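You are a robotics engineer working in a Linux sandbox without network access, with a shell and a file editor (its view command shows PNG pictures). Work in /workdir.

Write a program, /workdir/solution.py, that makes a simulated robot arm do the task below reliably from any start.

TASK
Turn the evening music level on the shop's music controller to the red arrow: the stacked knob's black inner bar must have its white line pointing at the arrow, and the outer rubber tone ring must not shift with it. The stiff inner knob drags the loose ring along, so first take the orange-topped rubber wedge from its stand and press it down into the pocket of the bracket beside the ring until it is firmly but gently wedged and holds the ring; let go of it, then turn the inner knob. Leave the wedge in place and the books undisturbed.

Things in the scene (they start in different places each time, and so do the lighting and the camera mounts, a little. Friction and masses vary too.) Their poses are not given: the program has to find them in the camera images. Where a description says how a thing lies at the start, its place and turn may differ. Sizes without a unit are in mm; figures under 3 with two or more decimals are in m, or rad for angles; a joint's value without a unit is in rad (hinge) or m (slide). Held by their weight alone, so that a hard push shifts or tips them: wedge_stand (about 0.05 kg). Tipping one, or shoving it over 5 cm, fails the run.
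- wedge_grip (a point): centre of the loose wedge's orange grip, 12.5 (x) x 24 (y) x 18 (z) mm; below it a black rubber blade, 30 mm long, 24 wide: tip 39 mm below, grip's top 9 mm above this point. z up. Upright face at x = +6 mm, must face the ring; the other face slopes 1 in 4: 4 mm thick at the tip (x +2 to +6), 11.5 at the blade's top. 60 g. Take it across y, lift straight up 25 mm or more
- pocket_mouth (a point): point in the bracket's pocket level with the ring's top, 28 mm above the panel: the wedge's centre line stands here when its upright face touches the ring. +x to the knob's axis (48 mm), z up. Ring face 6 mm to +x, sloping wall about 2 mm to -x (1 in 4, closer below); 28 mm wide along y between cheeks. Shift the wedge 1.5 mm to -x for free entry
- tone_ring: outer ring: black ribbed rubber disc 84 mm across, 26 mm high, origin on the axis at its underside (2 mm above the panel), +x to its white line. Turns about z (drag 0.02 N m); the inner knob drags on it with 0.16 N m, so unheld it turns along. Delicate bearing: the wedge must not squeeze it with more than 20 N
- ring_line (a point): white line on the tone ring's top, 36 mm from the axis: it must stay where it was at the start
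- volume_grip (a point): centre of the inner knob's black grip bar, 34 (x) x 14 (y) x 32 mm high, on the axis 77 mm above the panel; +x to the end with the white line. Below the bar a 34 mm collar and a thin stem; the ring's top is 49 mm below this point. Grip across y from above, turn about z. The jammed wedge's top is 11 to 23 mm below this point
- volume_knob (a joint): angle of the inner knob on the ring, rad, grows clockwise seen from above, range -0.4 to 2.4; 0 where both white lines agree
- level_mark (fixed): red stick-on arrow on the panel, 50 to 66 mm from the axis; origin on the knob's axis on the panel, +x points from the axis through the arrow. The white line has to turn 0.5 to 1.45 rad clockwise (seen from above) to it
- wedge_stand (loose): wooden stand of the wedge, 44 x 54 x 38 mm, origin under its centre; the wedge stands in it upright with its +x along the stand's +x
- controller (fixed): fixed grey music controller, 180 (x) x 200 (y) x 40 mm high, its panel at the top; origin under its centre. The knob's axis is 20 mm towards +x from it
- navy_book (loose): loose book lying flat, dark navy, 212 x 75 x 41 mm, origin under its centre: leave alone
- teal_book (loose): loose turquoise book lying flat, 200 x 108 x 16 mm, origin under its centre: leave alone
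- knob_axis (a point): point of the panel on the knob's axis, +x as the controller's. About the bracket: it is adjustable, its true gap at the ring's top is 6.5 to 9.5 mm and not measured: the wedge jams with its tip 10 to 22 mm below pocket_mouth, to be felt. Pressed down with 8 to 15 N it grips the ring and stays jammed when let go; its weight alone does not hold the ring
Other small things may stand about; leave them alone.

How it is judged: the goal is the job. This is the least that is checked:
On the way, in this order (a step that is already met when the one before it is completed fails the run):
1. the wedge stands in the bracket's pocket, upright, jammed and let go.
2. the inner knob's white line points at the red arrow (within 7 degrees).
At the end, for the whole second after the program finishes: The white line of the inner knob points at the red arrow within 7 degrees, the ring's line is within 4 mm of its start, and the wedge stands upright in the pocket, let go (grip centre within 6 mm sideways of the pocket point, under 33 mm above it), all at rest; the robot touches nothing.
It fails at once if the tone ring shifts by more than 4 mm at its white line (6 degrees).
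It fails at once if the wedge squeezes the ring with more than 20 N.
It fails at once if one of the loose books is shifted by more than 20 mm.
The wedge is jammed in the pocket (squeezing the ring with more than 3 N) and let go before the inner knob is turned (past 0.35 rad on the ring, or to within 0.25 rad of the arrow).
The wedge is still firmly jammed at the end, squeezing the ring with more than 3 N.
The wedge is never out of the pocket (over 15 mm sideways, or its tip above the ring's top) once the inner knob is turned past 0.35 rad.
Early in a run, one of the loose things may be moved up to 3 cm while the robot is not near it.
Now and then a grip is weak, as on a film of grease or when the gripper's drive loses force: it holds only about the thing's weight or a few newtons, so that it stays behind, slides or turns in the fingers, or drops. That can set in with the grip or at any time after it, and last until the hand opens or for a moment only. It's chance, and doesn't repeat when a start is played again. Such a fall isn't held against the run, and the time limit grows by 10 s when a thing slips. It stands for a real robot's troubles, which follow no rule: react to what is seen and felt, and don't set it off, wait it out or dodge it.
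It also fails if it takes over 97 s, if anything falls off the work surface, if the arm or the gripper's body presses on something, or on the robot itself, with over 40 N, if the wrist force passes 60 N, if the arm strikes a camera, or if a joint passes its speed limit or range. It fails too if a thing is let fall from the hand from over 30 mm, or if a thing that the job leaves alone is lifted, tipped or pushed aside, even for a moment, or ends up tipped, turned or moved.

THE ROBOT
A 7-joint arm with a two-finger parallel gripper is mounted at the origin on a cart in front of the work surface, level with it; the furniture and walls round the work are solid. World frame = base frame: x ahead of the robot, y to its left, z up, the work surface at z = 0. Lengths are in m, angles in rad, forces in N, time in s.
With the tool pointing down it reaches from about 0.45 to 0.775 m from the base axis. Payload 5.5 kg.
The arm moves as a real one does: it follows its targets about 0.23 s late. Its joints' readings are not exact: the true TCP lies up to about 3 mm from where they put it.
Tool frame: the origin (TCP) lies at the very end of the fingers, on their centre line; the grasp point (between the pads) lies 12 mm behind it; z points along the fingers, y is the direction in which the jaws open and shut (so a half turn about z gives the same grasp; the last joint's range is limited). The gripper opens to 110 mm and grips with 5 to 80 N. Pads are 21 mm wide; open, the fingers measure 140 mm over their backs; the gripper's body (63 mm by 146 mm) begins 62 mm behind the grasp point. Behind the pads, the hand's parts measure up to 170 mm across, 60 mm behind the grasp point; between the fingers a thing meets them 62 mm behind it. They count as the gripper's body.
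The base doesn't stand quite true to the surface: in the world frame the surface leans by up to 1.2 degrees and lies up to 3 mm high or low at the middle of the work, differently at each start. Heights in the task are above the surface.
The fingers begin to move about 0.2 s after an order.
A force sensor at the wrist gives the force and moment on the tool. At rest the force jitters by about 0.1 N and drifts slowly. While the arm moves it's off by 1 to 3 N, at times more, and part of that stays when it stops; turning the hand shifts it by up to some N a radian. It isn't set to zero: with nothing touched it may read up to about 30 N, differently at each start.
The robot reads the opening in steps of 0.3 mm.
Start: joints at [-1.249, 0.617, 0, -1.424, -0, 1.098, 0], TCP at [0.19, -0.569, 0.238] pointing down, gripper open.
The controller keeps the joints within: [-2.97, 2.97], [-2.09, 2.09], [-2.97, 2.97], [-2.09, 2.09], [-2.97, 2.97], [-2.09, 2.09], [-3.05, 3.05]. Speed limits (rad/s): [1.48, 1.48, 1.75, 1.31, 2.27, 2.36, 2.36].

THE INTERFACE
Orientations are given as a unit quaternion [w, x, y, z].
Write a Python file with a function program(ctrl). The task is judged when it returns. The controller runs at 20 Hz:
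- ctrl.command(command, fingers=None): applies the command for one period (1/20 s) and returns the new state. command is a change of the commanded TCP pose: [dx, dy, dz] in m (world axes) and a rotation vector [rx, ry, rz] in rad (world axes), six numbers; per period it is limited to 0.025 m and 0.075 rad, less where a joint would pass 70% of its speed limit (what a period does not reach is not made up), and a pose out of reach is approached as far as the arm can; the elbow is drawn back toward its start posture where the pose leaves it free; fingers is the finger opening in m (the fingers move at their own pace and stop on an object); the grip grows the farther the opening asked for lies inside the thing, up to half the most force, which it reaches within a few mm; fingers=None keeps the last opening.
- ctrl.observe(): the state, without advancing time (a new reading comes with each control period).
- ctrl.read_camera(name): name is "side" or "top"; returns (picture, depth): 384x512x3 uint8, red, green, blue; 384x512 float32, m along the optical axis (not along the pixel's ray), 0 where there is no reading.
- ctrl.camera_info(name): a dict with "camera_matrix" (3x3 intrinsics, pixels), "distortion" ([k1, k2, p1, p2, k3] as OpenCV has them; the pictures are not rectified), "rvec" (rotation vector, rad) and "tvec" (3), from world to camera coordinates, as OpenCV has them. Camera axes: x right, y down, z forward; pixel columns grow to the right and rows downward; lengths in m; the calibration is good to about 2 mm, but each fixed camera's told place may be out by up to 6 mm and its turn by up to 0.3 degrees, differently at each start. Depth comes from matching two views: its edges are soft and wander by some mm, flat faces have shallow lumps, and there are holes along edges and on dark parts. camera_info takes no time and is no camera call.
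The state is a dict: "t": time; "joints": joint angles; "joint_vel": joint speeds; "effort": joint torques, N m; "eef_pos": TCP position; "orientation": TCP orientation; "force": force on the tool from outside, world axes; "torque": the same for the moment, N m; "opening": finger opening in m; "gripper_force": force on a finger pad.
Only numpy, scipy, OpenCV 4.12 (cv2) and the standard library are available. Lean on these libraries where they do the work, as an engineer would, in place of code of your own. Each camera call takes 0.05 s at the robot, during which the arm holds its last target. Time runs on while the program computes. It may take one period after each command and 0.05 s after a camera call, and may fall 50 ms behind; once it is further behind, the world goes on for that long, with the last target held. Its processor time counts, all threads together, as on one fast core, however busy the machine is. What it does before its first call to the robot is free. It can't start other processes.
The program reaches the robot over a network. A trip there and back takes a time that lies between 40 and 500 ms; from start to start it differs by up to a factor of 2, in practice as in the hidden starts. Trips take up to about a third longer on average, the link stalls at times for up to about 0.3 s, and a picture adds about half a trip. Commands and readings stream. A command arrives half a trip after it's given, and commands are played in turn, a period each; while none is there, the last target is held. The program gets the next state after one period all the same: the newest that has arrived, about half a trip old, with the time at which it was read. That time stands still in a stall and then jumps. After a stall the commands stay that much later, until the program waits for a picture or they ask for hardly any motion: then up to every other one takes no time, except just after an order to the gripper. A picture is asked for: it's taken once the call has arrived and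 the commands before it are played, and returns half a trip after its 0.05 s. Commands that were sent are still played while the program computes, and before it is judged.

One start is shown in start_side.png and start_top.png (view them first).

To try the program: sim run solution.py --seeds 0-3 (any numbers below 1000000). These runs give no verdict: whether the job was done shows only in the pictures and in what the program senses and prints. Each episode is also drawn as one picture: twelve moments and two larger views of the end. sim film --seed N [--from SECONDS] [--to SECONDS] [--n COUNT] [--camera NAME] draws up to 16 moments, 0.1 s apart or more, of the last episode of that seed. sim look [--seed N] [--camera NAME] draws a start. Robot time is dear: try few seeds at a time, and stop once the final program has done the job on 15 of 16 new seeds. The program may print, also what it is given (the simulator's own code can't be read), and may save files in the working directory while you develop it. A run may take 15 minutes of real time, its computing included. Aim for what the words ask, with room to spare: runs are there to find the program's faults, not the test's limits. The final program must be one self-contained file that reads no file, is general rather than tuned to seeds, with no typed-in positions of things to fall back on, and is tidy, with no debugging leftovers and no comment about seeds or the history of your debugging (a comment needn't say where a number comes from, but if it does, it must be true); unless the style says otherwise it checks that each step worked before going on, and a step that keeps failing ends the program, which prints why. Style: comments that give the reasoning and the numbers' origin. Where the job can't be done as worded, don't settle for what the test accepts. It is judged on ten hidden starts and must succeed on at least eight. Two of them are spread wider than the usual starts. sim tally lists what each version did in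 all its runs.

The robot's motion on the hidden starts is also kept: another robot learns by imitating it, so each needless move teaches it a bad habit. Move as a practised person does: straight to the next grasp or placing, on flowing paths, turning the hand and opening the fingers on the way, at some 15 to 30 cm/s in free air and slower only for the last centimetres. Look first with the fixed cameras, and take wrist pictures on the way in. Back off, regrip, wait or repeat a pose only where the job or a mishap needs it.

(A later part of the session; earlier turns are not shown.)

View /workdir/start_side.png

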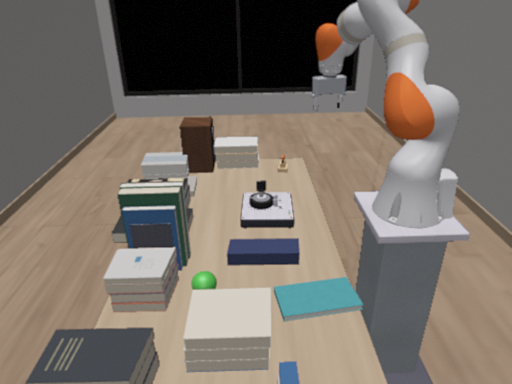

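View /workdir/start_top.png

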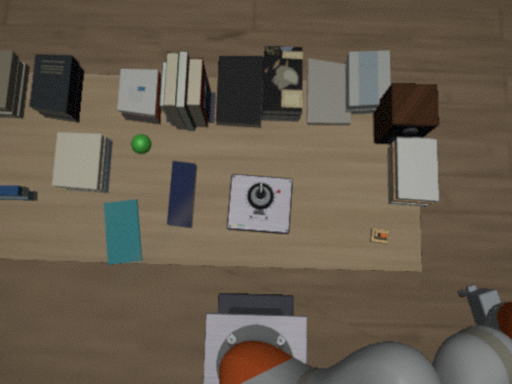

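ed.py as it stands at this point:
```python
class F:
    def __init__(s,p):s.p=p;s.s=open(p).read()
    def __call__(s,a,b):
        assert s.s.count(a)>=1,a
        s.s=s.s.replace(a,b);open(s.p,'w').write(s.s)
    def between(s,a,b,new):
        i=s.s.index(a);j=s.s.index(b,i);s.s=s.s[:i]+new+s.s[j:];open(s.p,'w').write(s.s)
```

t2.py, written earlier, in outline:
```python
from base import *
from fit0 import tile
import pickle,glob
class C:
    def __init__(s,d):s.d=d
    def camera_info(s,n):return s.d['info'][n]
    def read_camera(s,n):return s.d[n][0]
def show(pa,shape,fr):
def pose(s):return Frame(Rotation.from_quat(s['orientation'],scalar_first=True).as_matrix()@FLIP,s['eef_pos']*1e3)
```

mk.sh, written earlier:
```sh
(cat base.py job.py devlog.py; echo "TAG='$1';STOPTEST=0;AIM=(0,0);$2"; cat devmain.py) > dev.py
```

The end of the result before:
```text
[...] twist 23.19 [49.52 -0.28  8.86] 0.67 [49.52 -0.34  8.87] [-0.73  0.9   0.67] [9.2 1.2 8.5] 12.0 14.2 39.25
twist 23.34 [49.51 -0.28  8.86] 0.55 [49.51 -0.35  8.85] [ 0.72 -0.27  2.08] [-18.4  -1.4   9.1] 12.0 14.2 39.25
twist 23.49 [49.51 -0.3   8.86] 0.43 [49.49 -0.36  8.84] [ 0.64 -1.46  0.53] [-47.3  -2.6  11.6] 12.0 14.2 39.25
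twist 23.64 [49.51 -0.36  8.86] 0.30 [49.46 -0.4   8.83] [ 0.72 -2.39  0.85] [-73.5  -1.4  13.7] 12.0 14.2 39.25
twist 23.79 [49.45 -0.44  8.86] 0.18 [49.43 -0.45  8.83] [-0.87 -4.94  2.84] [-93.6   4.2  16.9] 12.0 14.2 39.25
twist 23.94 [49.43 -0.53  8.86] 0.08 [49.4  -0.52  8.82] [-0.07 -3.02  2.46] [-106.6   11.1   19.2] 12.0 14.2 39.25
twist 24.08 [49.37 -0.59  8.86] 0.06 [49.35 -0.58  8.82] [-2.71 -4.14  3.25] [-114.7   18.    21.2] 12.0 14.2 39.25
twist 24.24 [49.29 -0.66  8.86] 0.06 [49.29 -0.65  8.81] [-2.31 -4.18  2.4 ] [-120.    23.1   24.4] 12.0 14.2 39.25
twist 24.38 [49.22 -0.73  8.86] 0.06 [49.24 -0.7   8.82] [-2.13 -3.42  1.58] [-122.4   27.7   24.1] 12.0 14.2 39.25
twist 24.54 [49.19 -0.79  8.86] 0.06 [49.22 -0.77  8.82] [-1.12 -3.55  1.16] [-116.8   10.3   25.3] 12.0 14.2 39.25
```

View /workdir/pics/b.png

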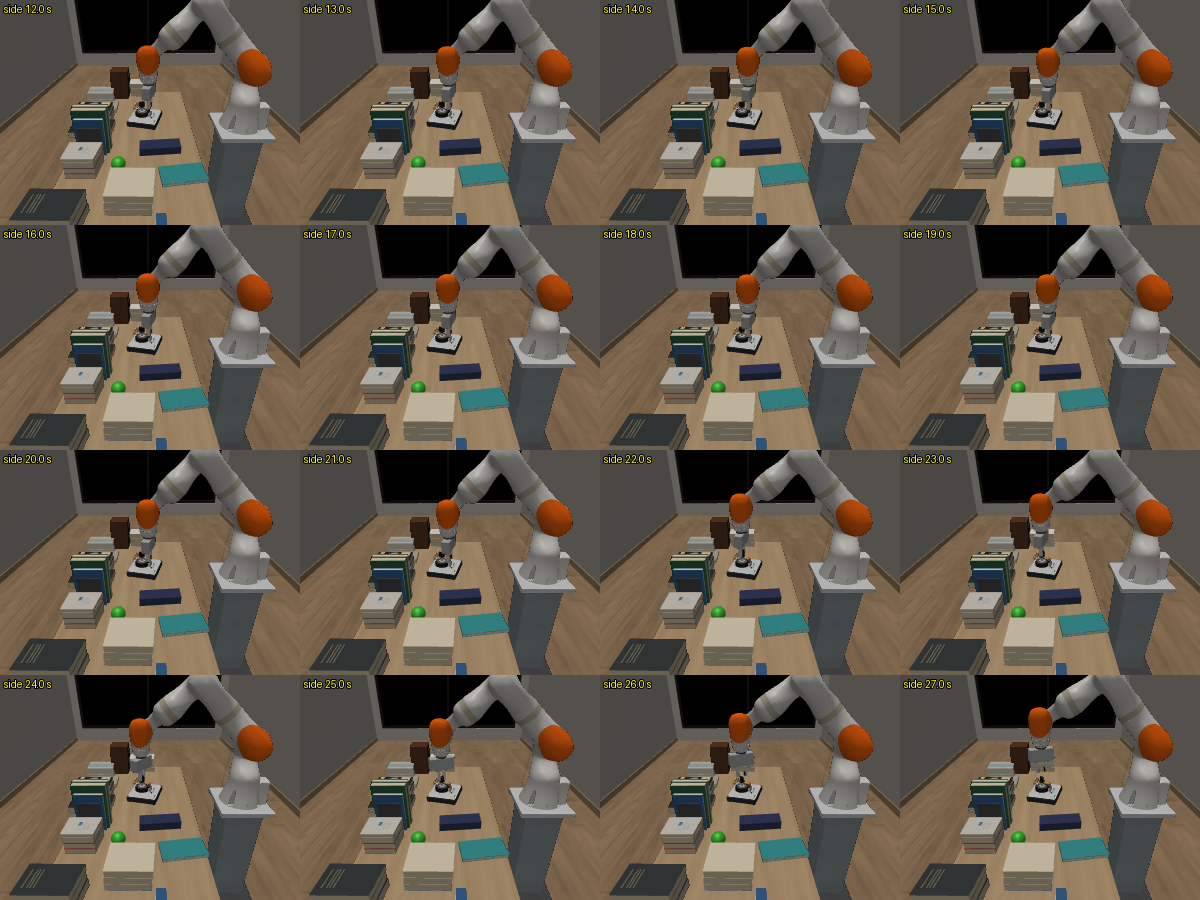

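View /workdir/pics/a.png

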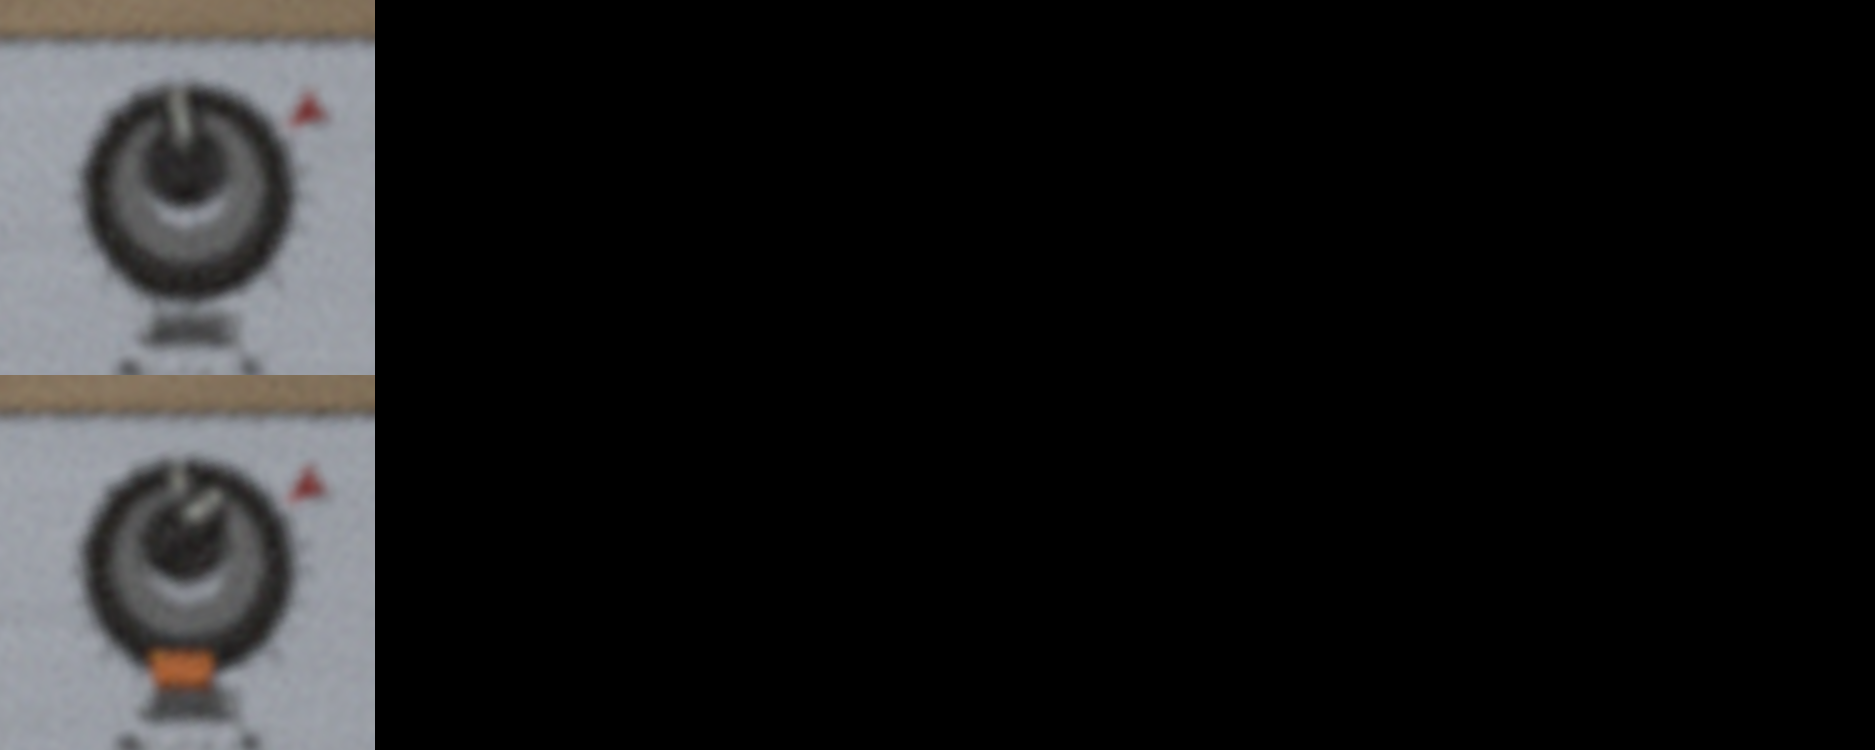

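```bash
cd /workdir && export OMP_NUM_THREADS=1; python3 - <<'E'
import cv2,numpy as np,pickle,glob
im=cv2.imread('pics/b.png');T=[im[r*225+98:r*225+126,c*300+128:c*300+162] for r in range(2,4) for c in range(4)]
T=[cv2.resize(t,None,fx=13,fy=13,interpolation=cv2.INTER_CUBIC) for t in T]
cv2.imwrite('pics/a.png',np.vstack([np.hstack(T[:4]),np.hstack(T[4:])]))
np.set_printoptions(precision=1,suppress=True,linewidth=220)
for f in sorted(glob.glob('data/e8*')+glob.glob('data/[fg]*')):
    d=pickle.load(open(f,'rb'));R=d['notes']['R'];m=d['notes']['mouth'];L=d['log'];tags=[x[0] for x in L];e=tags.index('regrip');s=e
    while tags[s-1]=='lower_blade':s-=1
    P=L[s:e];M=np.array([x[3]['torque']@R[:,0]/.22 for x in P]);M-=M[10:20].mean();y=np.array([(x[3]['eef_pos']*1e3-m)@R[:,1] for x in P])
    k=np.argmax(M<-1);print(f[5:-4],'y %.2f %.2f %.2f'%(y[k],y.max(),y[-1]),M[k::5])
E
```

View /workdir/pics/a.png

```text
e8_5344.4 y 2.14 2.61 2.03 [-1.4 -4.9 -0.8 -0.  -0.1 -0.1 -0.  -0.1 -0.1 -0.1 -0.  -0.1 -0.1 -0.1]
e8_5414.8 y 3.19 3.68 3.17 [-1.8 -4.5 -1.1  0.1  0.   0.   0.1  0.   0.   0.1]
e8_5456.3 y 2.81 3.26 2.62 [-1.1 -5.2 -3.6 -1.4 -1.1 -0.8 -0.7 -0.8 -0.9 -1.1 -1.2 -1.4 -1.6 -1.9 -2.1]
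e8_5491.6 y 3.04 3.48 2.91 [-1.5 -4.9 -1.4 -0.6 -0.4 -0.4 -0.3 -0.4]
e8_5506.6 y 1.14 1.83 1.20 [-1.4 -4.3 -4.5  0.   0.1  0.   0.  -0.1]
e8_5512.3 y 2.49 2.87 2.23 [-1.5 -5.5 -2.8 -1.5 -1.4 -1.3 -1.4 -1.5 -1.6 -1.7 -1.7 -1.8]
e8_5520.6 y 3.83 4.28 3.74 [-1.3 -5.4 -2.  -0.1  0.   0.   0.  -0.1 -0.1 -0. ]
e8_5521.0 y 1.62 2.11 1.55 [-1.3 -4.5 -0.  -0.  -0.  -0.  -0.   0.   0.1 -0.1  0.1]
e8_5583.8 y 3.10 3.51 3.03 [-2.2 -4.1 -0.   0.  -0.   0.  -0.  -0.  -0.   0. ]
e8_5618.4 y 3.42 3.82 3.20 [-1.3 -5.3 -1.7 -0.5 -0.3 -0.4 -0.5 -0.6 -0.6 -0.8 -1.  -1.3 -1.5 -1.6 -1.7]
e8_5642.4 y 1.59 2.04 1.49 [-2.  -4.3  0.  -0.   0.   0.  -0.   0.   0. ]
e8_5775.9 y 0.70 1.10 0.64 [-1.8 -3.5  0.   0.1  0.   0.   0.   0.1  0.  -0. ]
f1_5456.3 y 2.76 3.15 2.50 [-1.8 -5.7 -2.2 -0.3 -0.   0.  -0.  -0.   0.  -0.  -0.  -0.  -0.1 -0.2 -0.4]
f1_5521.0 y 1.40 1.94 1.24 [-2.4 -4.9 -0.1 -0.1 -0.1 -0.  -0.   0.   0.   0.   0.1  0.1]
f2_5642.4 y 2.26 2.63 2.07 [-1.3 -4.8 -0.4 -0.  -0.   0.  -0.   0.  -0. ]
f3_5520.6 y 1.52 2.41 1.75 [-1.  -4.2 -7.1 -1.6  0.  -0.   0.  -0.   0.   0.   0. ]
f4_5414.8 y 2.53 3.18 2.47 [-1.5 -2.9 -0.   0.1  0.  -0.  -0.   0.  -0.  -0.  -0. ]
f5_5344.4 y 1.56 2.08 1.41 [-1.5 -4.1 -0.5 -0.1 -0.1 -0.1 -0.  -0.1 -0.1  0.  -0.   0.   0.   0.1]
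f6_5506.6 y 0.96 1.47 0.82 [-1.3 -4.9 -3.3  0.1  0.1  0. ]
g1_5380.9 y 2.67 3.37 2.95 [-2.3 -5.4 -2.4 -1.1 -0.4 -0.5 -0.7 -0.8 -1.  -0.9 -0.9]
g2_5757.3 y 1.29 1.88 1.15 [-1.7 -3.9  0.1 -0.   0.  -0.   0.   0.   0.  -0.  -0.   0.1  0.  -0.   0.  -0. ]
```

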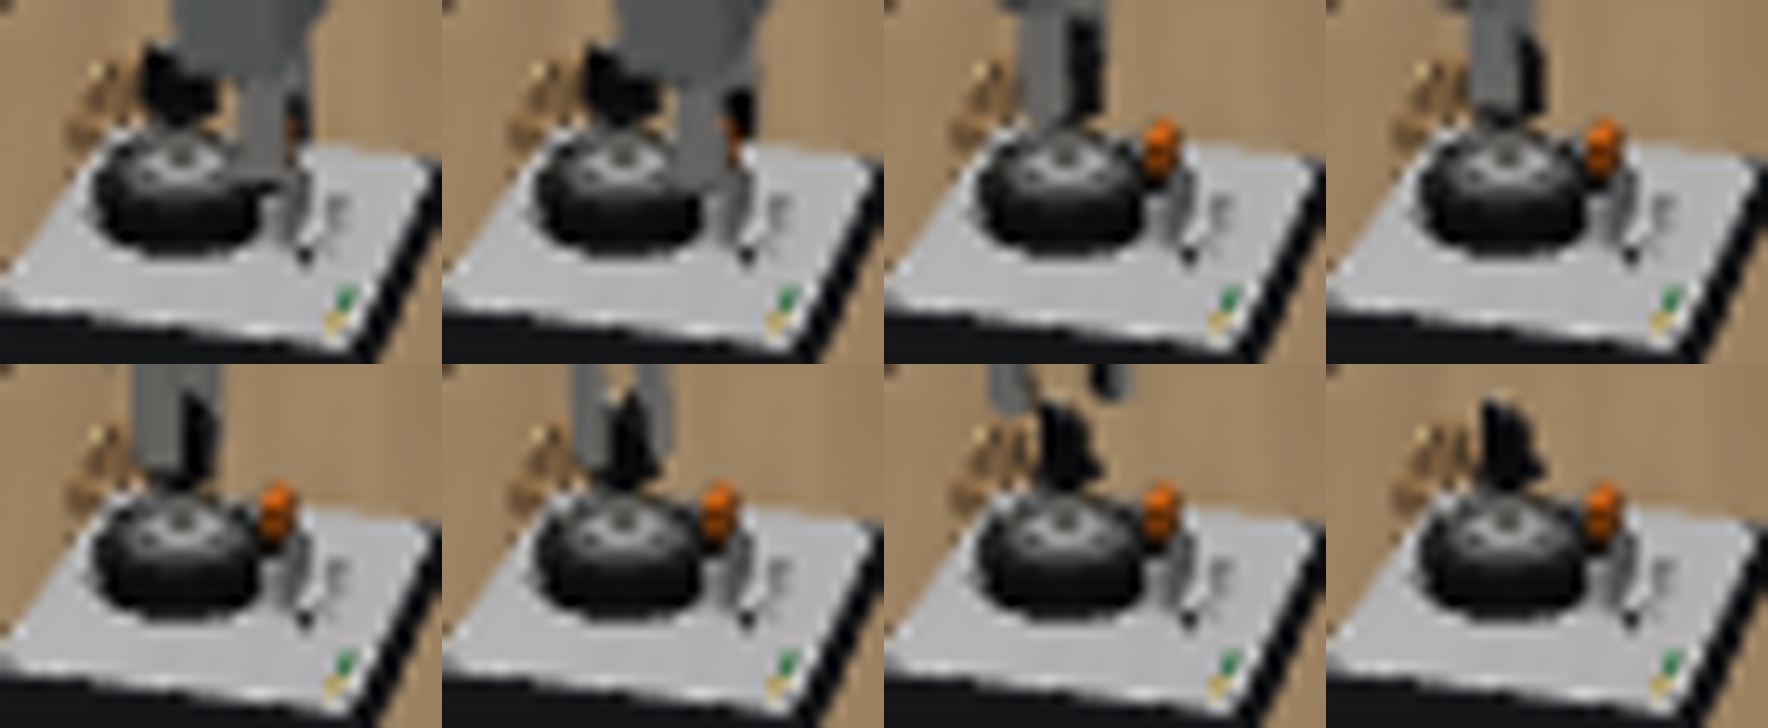

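```bash
cd /workdir && export OMP_NUM_THREADS=1; sh mk.sh h0 "STOPTEST=1" && sim run dev.py --seeds 209 | grep "cheek\|stop at\|pressed\|peaks"; cat > ed6.py <<'E'
from ed import F
j=F('job.py')
j("cheek = spot[1] = at[1] - 0.1","cheek = spot[1] = at[1]")
j("""            elif force[1] < -0.8:  # touch the cheek, but do not lean on it
                spot[1] += 0.003 * force[1]
""","""            else:  # the first touch shifts the wedge in the pads, so keep about 1.5 N against the cheek
                spot[1] += 0.02 if force[1] > -0.4 else max(0.004 * (force[1] + 1.5), -0.005)
""")
j("""        off = self.mouth().local(entry.world([at[0], cheek, at[2]]))[1] - 2""","""        off = self.mouth().local(entry.world([at[0], cheek, at[2]]))[1] - 2""")
E
python3 ed6.py; sh mk.sh h1 "STOPTEST=1" && sim run dev.py --seeds 209,14,18 | grep "seed\|cheek\|stop at\|pressed\|peaks"
cat > st.py <<'E'
import pickle,glob,sys,numpy as np
np.set_printoptions(precision=1,suppress=True,linewidth=240)
for f in sorted(glob.glob(sys.argv[1])):
    d=pickle.load(open(f,'rb'));R=d['notes']['R'];m=d['notes']['mouth'];L=d['log'];tags=[x[0] for x in L];e=tags.index('regrip');s=e
    while tags[s-1]=='lower_blade':s-=1
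    P=L[s:e];M=np.array([x[3]['torque']@R[:,0]/.22 for x in P]);M-=M[10:20].mean();y=np.array([(x[3]['eef_pos']*1e3-m)@R[:,1] for x in P])
    k=np.argmax(M<-1);print(f[5:-4],'y %.2f %.2f %.2f'%(y[k],y.max(),y[-1]),M[k::5])
    a=tags.index('twist');T=np.array([x[3]['torque'][2] for x in L[a-12:]]);print('   ',np.round(100*(T-T[:3].mean()))[::3].astype(int))
E
python3 st.py 'data/h*'
```

```text
  peaks (forces smoothed over 0.04 s; joint_speed as a share of its limit): {'wrist_N': 14.66, 'joint_speed': 0.56}
     13.5 s  cheek [-0.02  1.19 -6.21]
     17.4 s  stop at [  1.36   1.03 -20.04] force [ 1.36 -0.    3.91]
     20.2 s  pressed the wedge home with 13.6 N
seed 209: ran (30.58 s, 0.46 s of it while the program computed)
  peaks (forces smoothed over 0.04 s; joint_speed as a share of its limit): {'wrist_N': 14.19, 'joint_speed': 0.56}
     13.5 s  cheek [-0.02  1.09 -6.08]
     17.3 s  stop at [  1.29   1.4  -19.69] force [ 1.57 -1.94  5.19]
     20.5 s  pressed the wedge home with 13.4 N
seed 14: ran (26.97 s, 0.53 s of it while the program computed)
  peaks (forces smoothed over 0.04 s; joint_speed as a share of its limit): {'wrist_N': 14.33, 'joint_speed': 0.45}
     13.1 s  cheek [-0.02  1.72 -6.43]
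     15.1 s  stop at [  0.85   2.   -13.89] force [ 0.55 -1.48  6.06]
     17.4 s  pressed the wedge home with 13.5 N
seed 18: ran (28.11 s, 0.44 s of it while the program computed)
  peaks (forces smoothed over 0.04 s; joint_speed as a share of its limit): {'wrist_N': 14.33, 'joint_speed': 0.38}
     13.8 s  cheek [ 0.22  1.17 -6.21]
     15.5 s  stop at [  1.07   1.31 -10.97] force [ 1.39 -0.71  4.25]
     18.3 s  pressed the wedge home with 13.4 N
seed 14 drawn, picture: /workdir/pics/film_71_14.png
seed 18 drawn, picture: /workdir/pics/film_71_18.png
seed 209 drawn, picture: /workdir/pics/film_71_209.png
h0_5757.3 y 1.19 1.76 1.04 [-1.5 -3.9  0.   0.  -0.  -0.   0.   0.   0.1  0.  -0.   0.1  0.1  0.1  0.  -0. ]
    [ 0  0 -1  0 14 14 15 16 18 19 23 25 28 31 32 33 35 35 34 36 37 40 41 42 42 44 44 45 44 47 48 48 48 48 48 47 48 47 46 46 46 45 44 45]
h1_5506.6 y 1.06 1.73 1.32 [-1.4 -3.9 -4.6 -0.5  0.1  0.  -0.1 -0.7]
    [ 0  1  0  1 15 15 16 17 19 21 25 29 31 35 36 37 38 38 41 43 46 53 57 60 62 65 65 66 67 65 67 66 67 68 68 74 74 74 73 72 73]
h1_5642.4 y 1.63 2.21 1.99 [-1.  -4.3 -0.2 -0.  -0.  -0.1 -0.4 -1.  -1.5]
    [  0   0   0   1  16  16  17  16  14  14  13  12  11   7   8   4   4   3   3   4   3   1  -1  -3  -5  -8  -8  -8  -8  -9  -9 -10 -10  -6  -7  -8 -10  -9 -10 -10  -8]
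h1_5757.3 y 1.09 1.63 1.40 [-1.6 -3.6 -0.4 -0.  -0.1  0.   0.  -0.3 -1.1 -1.7 -2.1 -2.2 -2.  -2.  -1.9 -1.9]
    [ 0  0  0  0 15 15 16 16 18 20 23 26 29 30 33 34 35 35 35 37 37 39 41 44 44 47 46 46 46 47 48 48 48 49 49 47 47 48 47 46 46 46 45 44]
```

```bash
cd /workdir && export OMP_NUM_THREADS=1; cat > st2.py <<'E'
import pickle,glob,sys,numpy as np,cv2
from t2 import pose
im=np.full((900,1400,3),255,np.uint8)
fs=sorted(sum([glob.glob(a) for a in sys.argv[1:]],[]))
for k,f in enumerate(fs):
    d=pickle.load(open(f,'rb'));L=d['log'];tags=[x[0] for x in L]
    if 'twist' not in tags:continue
    a=tags.index('twist')-12;T=np.array([x[3]['torque'][2] for x in L[a:]]);T-=T[:3].mean();yaw=np.unwrap([pose(x[3]).yaw for x in L[a:]]);yaw=yaw[0]-yaw
    c=[int(v) for v in cv2.applyColorMap(np.uint8([[k*255//len(fs)]]),cv2.COLORMAP_TURBO)[0,0]]
    cv2.polylines(im,[np.column_stack([50+yaw*450,700-T*800]).astype(np.int32)],False,c,2);cv2.putText(im,f[5:-4],(10,20+20*k),0,.6,c,2)
for v in np.arange(-.2,.9,.1):cv2.line(im,(0,int(700-v*800)),(1400,int(700-v*800)),(200,200,200))
cv2.imwrite('pics/b.png',im)
E
python3 st2.py 'data/h*' 'data/e6*' 'data/e7*'; cat > ring2.py <<'E'
import cv2,numpy as np,subprocess,sys
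s,x,y=sys.argv[1],int(sys.argv[2]),int(sys.argv[3]);ims=[]
for t in sys.argv[4:]:
    p=subprocess.run(f'sim film --seed {s} --from {t} --to {float(t)+.1} --n 1 --camera side',shell=True,capture_output=True,text=True).stdout.split()[-1]
    ims.append(cv2.resize(cv2.imread(p)[y-25:y+25,x-28:x+28],None,fx=8,fy=8,interpolation=cv2.INTER_CUBIC))
cv2.imwrite('pics/a.png',np.vstack([np.hstack(ims[i:i+4]) for i in range(0,len(ims),4)]))
E
python3 ring2.py 209 284 228 0 23 24.5 25.5 26.5 27.3 28.2 30
```

View /workdir/pics/b.png

View /workdir/pics/a.png

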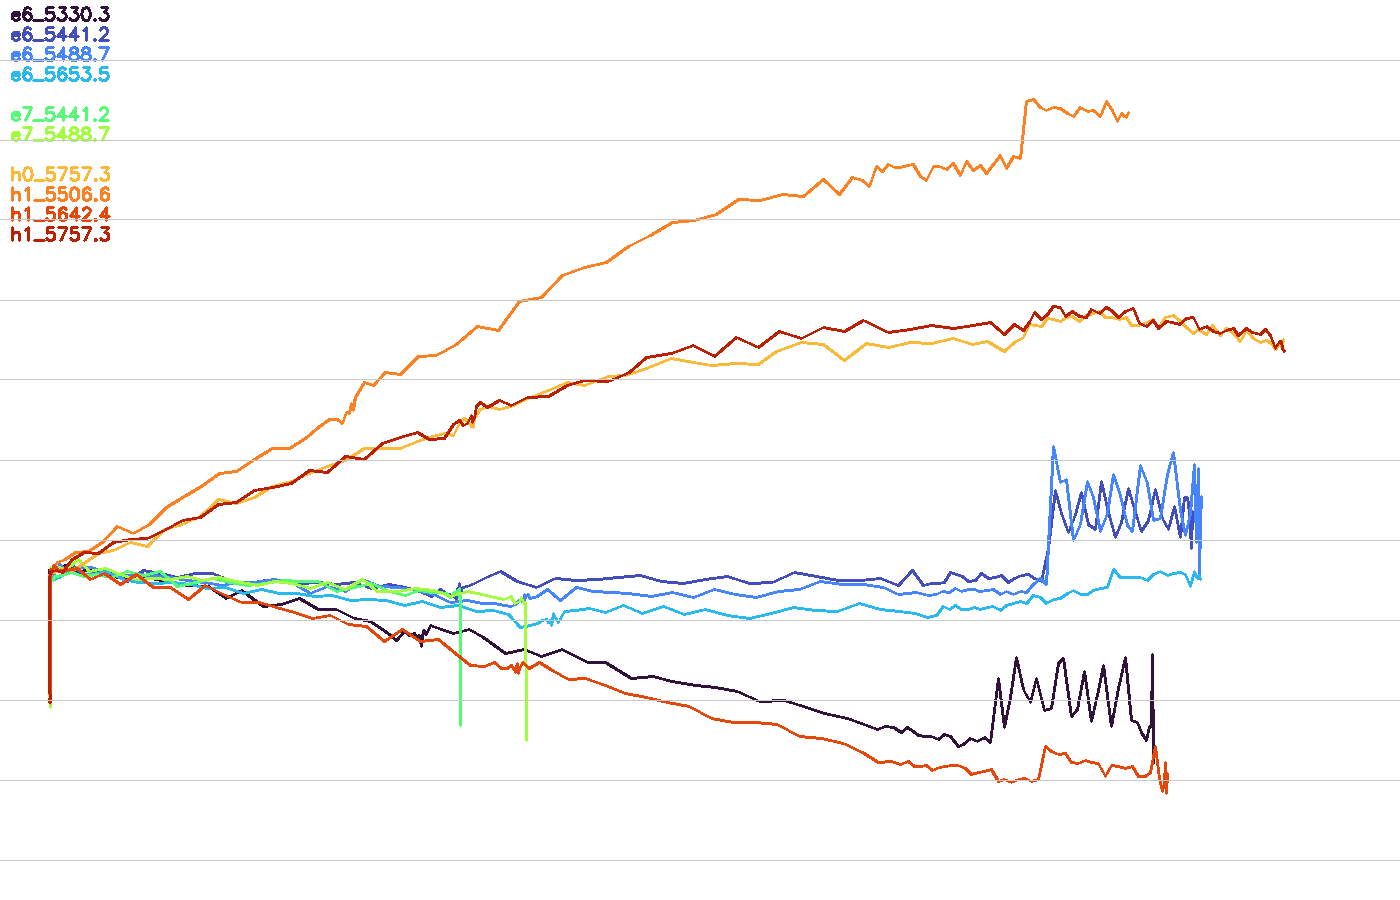

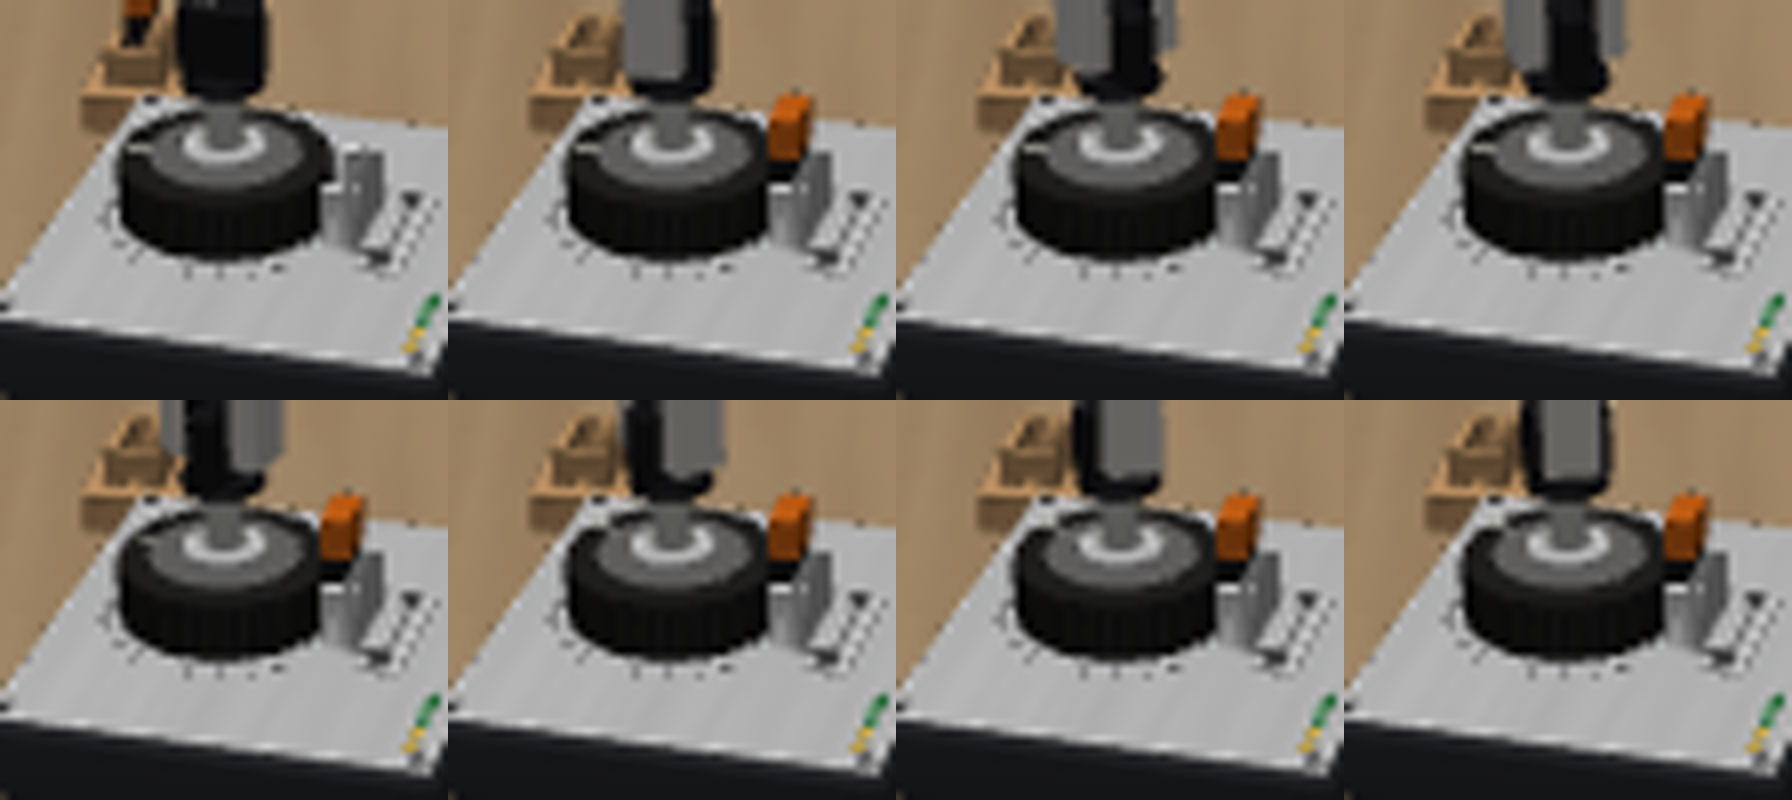

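```bash
cd /workdir && export OMP_NUM_THREADS=1; cat > xp.py <<'E'
def slip_test(j,st,wait=0):
    arm=j.arm;axis=j.axis();y=st['yaw']
    g=axis.at(z=71,yaw=y-.03)
    arm.move(g,[arm.target.world([0,0,75]),g.world([0,0,45])],speed=200,spin=1.4);tare=arm.hold(.3+wait)
    j.close_on(BAR_WIDTH,20);T=[];spot=axis.local(arm.target.p)
    for pose in arm.path(axis.at(z=71,yaw=y-st['by']),spin=st['spin']):
        force=(arm.wrench-tare)[:3]@axis.R
        spot[:2]+=.3*(axis.local(arm.pose.p)+force/25-spot)[:2]
        arm.step(Frame(pose.R,axis.world(spot)));T.append(arm.wrench[5]-tare[5])
    for _ in range(8):arm.step();T.append(arm.wrench[5]-tare[5])
    arm.hold(.7,fingers=40);z=arm.hold(.15)[5]-tare[5]
    print('   T',np.round(100*np.array(T[::2])).astype(int),'zero after %.0f'%(100*z),'HOLD %.1f'%(100*(np.mean(T[-6:])-z)))
    st['yaw']=y-st['by']+.04
def reseat(j,st):
    arm=j.arm;g=st['grip']
    arm.move(g,[arm.target.world([0,0,45]),g.world([0,0,75])],speed=200,spin=1.4);arm.hold(.1);j.close_on(WEDGE_WIDTH,28)
    e,R=st['entry'];arm.move(Frame(g.R,g.p+e.R@[-.6,-.5,4]),speed=30);arm.hold(.5,fingers=WEDGE_WIDTH-6/GRIP_RATE)
    n=len(j.survey.sightings);assert j.lower_blade(e,R);del j.survey.sightings[n:];st['grip']=arm.target
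def top_press(j,st):
    arm=j.arm;arm.hold(.45,fingers=30);g=arm.target
    arm.move(g.at(z=17.5),speed=60);arm.hold(.9,fingers=4);tare=arm.hold(.1);spot=g.local(arm.target.p)
    for _ in range(100):
        if (arm.wrench-tare)[2]>1:break
        spot[2]=max(spot[2]-.15,g.local(arm.pose.p)[2]-.55);arm.step(g.at(*spot))
    print('top at',g.local(arm.pose.p));arm.move(Frame(g.R,arm.pose.p+[0,0,.1]));print(arm.hold(.4)-tare);j.push_down(tare);arm.hold(.2);arm.move(arm.target.at(z=5),speed=50);arm.hold(.5,fingers=42)
def press(j,st,F=14,n=1,grip=20):
    global PRESS
    PRESS=F;arm=j.arm;start=arm.target
    for i in range(n):
        tare=j.regrip()
        if grip!=20:arm.hold(.4,fingers=WEDGE_WIDTH-grip/GRIP_RATE)
        j.push_down(tare)
        if i<n-1:arm.hold(.2,fingers=25.5);arm.move(start.at(z=-.2))
    arm.hold(.3,fingers=42);PRESS=14
def program(c):
    np.set_printoptions(precision=2,suppress=True,linewidth=200)
    c=Rec(c);j=Job(c);st={};o=j.lower_blade;arm=j.arm
    def lb(e,R):st['entry']=(e,R);return o(e,R)
    j.lower_blade=lb
    try:
        j.look_around();j.reach_for_wedge();j.take_from_stand();j.seat_wedge();st['grip']=arm.target
        arm.hold(.2);j.press_wedge()
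        st.update(yaw=j.line,by=2.75,spin=1.3);slip_test(j,st);st.update(yaw=st['yaw']+np.pi,by=.2,spin=.3)
        arm.move(arm.target.at(z=40),speed=200);arm.move(arm.target.at(z=10,yaw=2.4),spin=1.4);arm.move(arm.target.at(z=-5))
        for name,fn in VARIANTS:
            print('VARIANT',name);reseat(j,st);fn(j,st);slip_test(j,st)
    except Failure as e: print('FAIL',e)
    finally: print(c.save())
E
sh mk.sh x1 ""; cat xp.py >> dev.py; cat >> dev.py <<'E'
VARIANTS=[('same',press),('top',top_press),('20N',lambda j,s:press(j,s,F=20)),('grip10',lambda j,s:press(j,s,grip=10))]
E
sim run dev.py --seeds 209
```

```text
seed 209: ran (88.49 s, 0.46 s of it while the program computed)
  peaks (forces smoothed over 0.04 s; joint_speed as a share of its limit): {'wrist_N': 20.6, 'joint_speed': 0.56}
  printed:
      0.0 s  the knob has to turn 55 degrees
      0.0 s  axis [597.64 -50.73  38.7 ] -0.25 wedge [ 642.77 -224.04   57.25] -0.17 line 0.06
      4.6 s  hand [ 1.23 -5.76  1.41] vs guess [-0.73 -6.71 -0.94]
      4.6 s  stand change 0.25 [-0.43 -2.09 -0.32] 0.03
      6.8 s  grasp offset 0.4684999999999988 opening 23.6 grip 38.0
      9.4 s  hand [ 2.   -3.42  2.67] vs guess [0.84 1.42 0.98]
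      9.4 s  held [-0.78  0.    5.46] tip [  6.26   0.   -33.36] pitch -0.027 fused [  6.94  -0.01 -33.9 ]
     13.5 s  cheek [-0.02  1.19 -6.21]
     17.3 s  stop at [  1.25   1.55 -19.67] force [ 1.4  -2.15  6.27]
     20.7 s  pressed the wedge home with 13.4 N
     20.7 s  at [-0.03 -0.02 -0.38] force [ 0.29 -0.58 13.61]
       T [14 14 14 14 17 18 20 23 26 29 31 33 36 38 40 42 44 46 45 47 47 47 47 47 45 46 45] zero after 30 HOLD 14.6
    VARIANT same
     33.8 s  cheek [  0.77   1.7  -16.2 ]
     35.1 s  stop at [  1.1    1.67 -19.64] force [ 1.61 -0.76  4.69]
     37.7 s  pressed the wedge home with 13.6 N
     37.7 s  at [-0.04 -0.01 -0.16] force [-0.09 -0.71 14.04]
       T [-8 -7 -7 -4 14 15 17 16 17 16 16 17] zero after 1 HOLD 15.8
    VARIANT top
     46.2 s  cheek [  0.62   1.85 -16.17]
     47.5 s  stop at [  0.95   1.76 -19.59] force [ 1.64 -1.02  5.07]
    top at [ 0.   -0.   13.58]
    [-0.81  0.01  5.03 -0.07  0.21 -0.  ]
     55.9 s  pressed the wedge home with 13.7 N
     55.9 s  at [-0.03 -0.05 -0.26] force [ 0.32 -0.54 14.24]
       T [-14 -14 -14 -10  12  16  16  18  18  18  19  18] zero after 2 HOLD 15.7
    VARIANT 20N
     65.2 s  cheek [  0.46   1.93 -16.12]
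     66.5 s  stop at [  0.77   1.8  -19.51] force [ 1.58 -1.38  5.21]
     69.4 s  pressed the wedge home with 19.7 N
     69.4 s  at [-0.07 -0.13 -0.31] force [ 0.32 -0.56 20.21]
       T [-16 -17 -17 -14   8  15  17  17  17  18  18  18] zero after 2 HOLD 15.6
    VARIANT grip10
     77.9 s  cheek [  0.26   1.92 -16.03]
     79.2 s  stop at [  0.59   1.76 -19.42] force [ 1.47 -1.65  6.23]
     82.2 s  pressed the wedge home with 13.6 N
     82.2 s  at [-0.04 -0.04 -0.17] force [ 0.03 -0.67 13.77]
       T [-16 -16 -15 -12   9  16  17  17  17  23  21  20] zero after 2 HOLD 19.4
    /workdir/data/x1_5757.3.pkl
seed 209 drawn, picture: /workdir/pics/film_72_209.png
1 run
```

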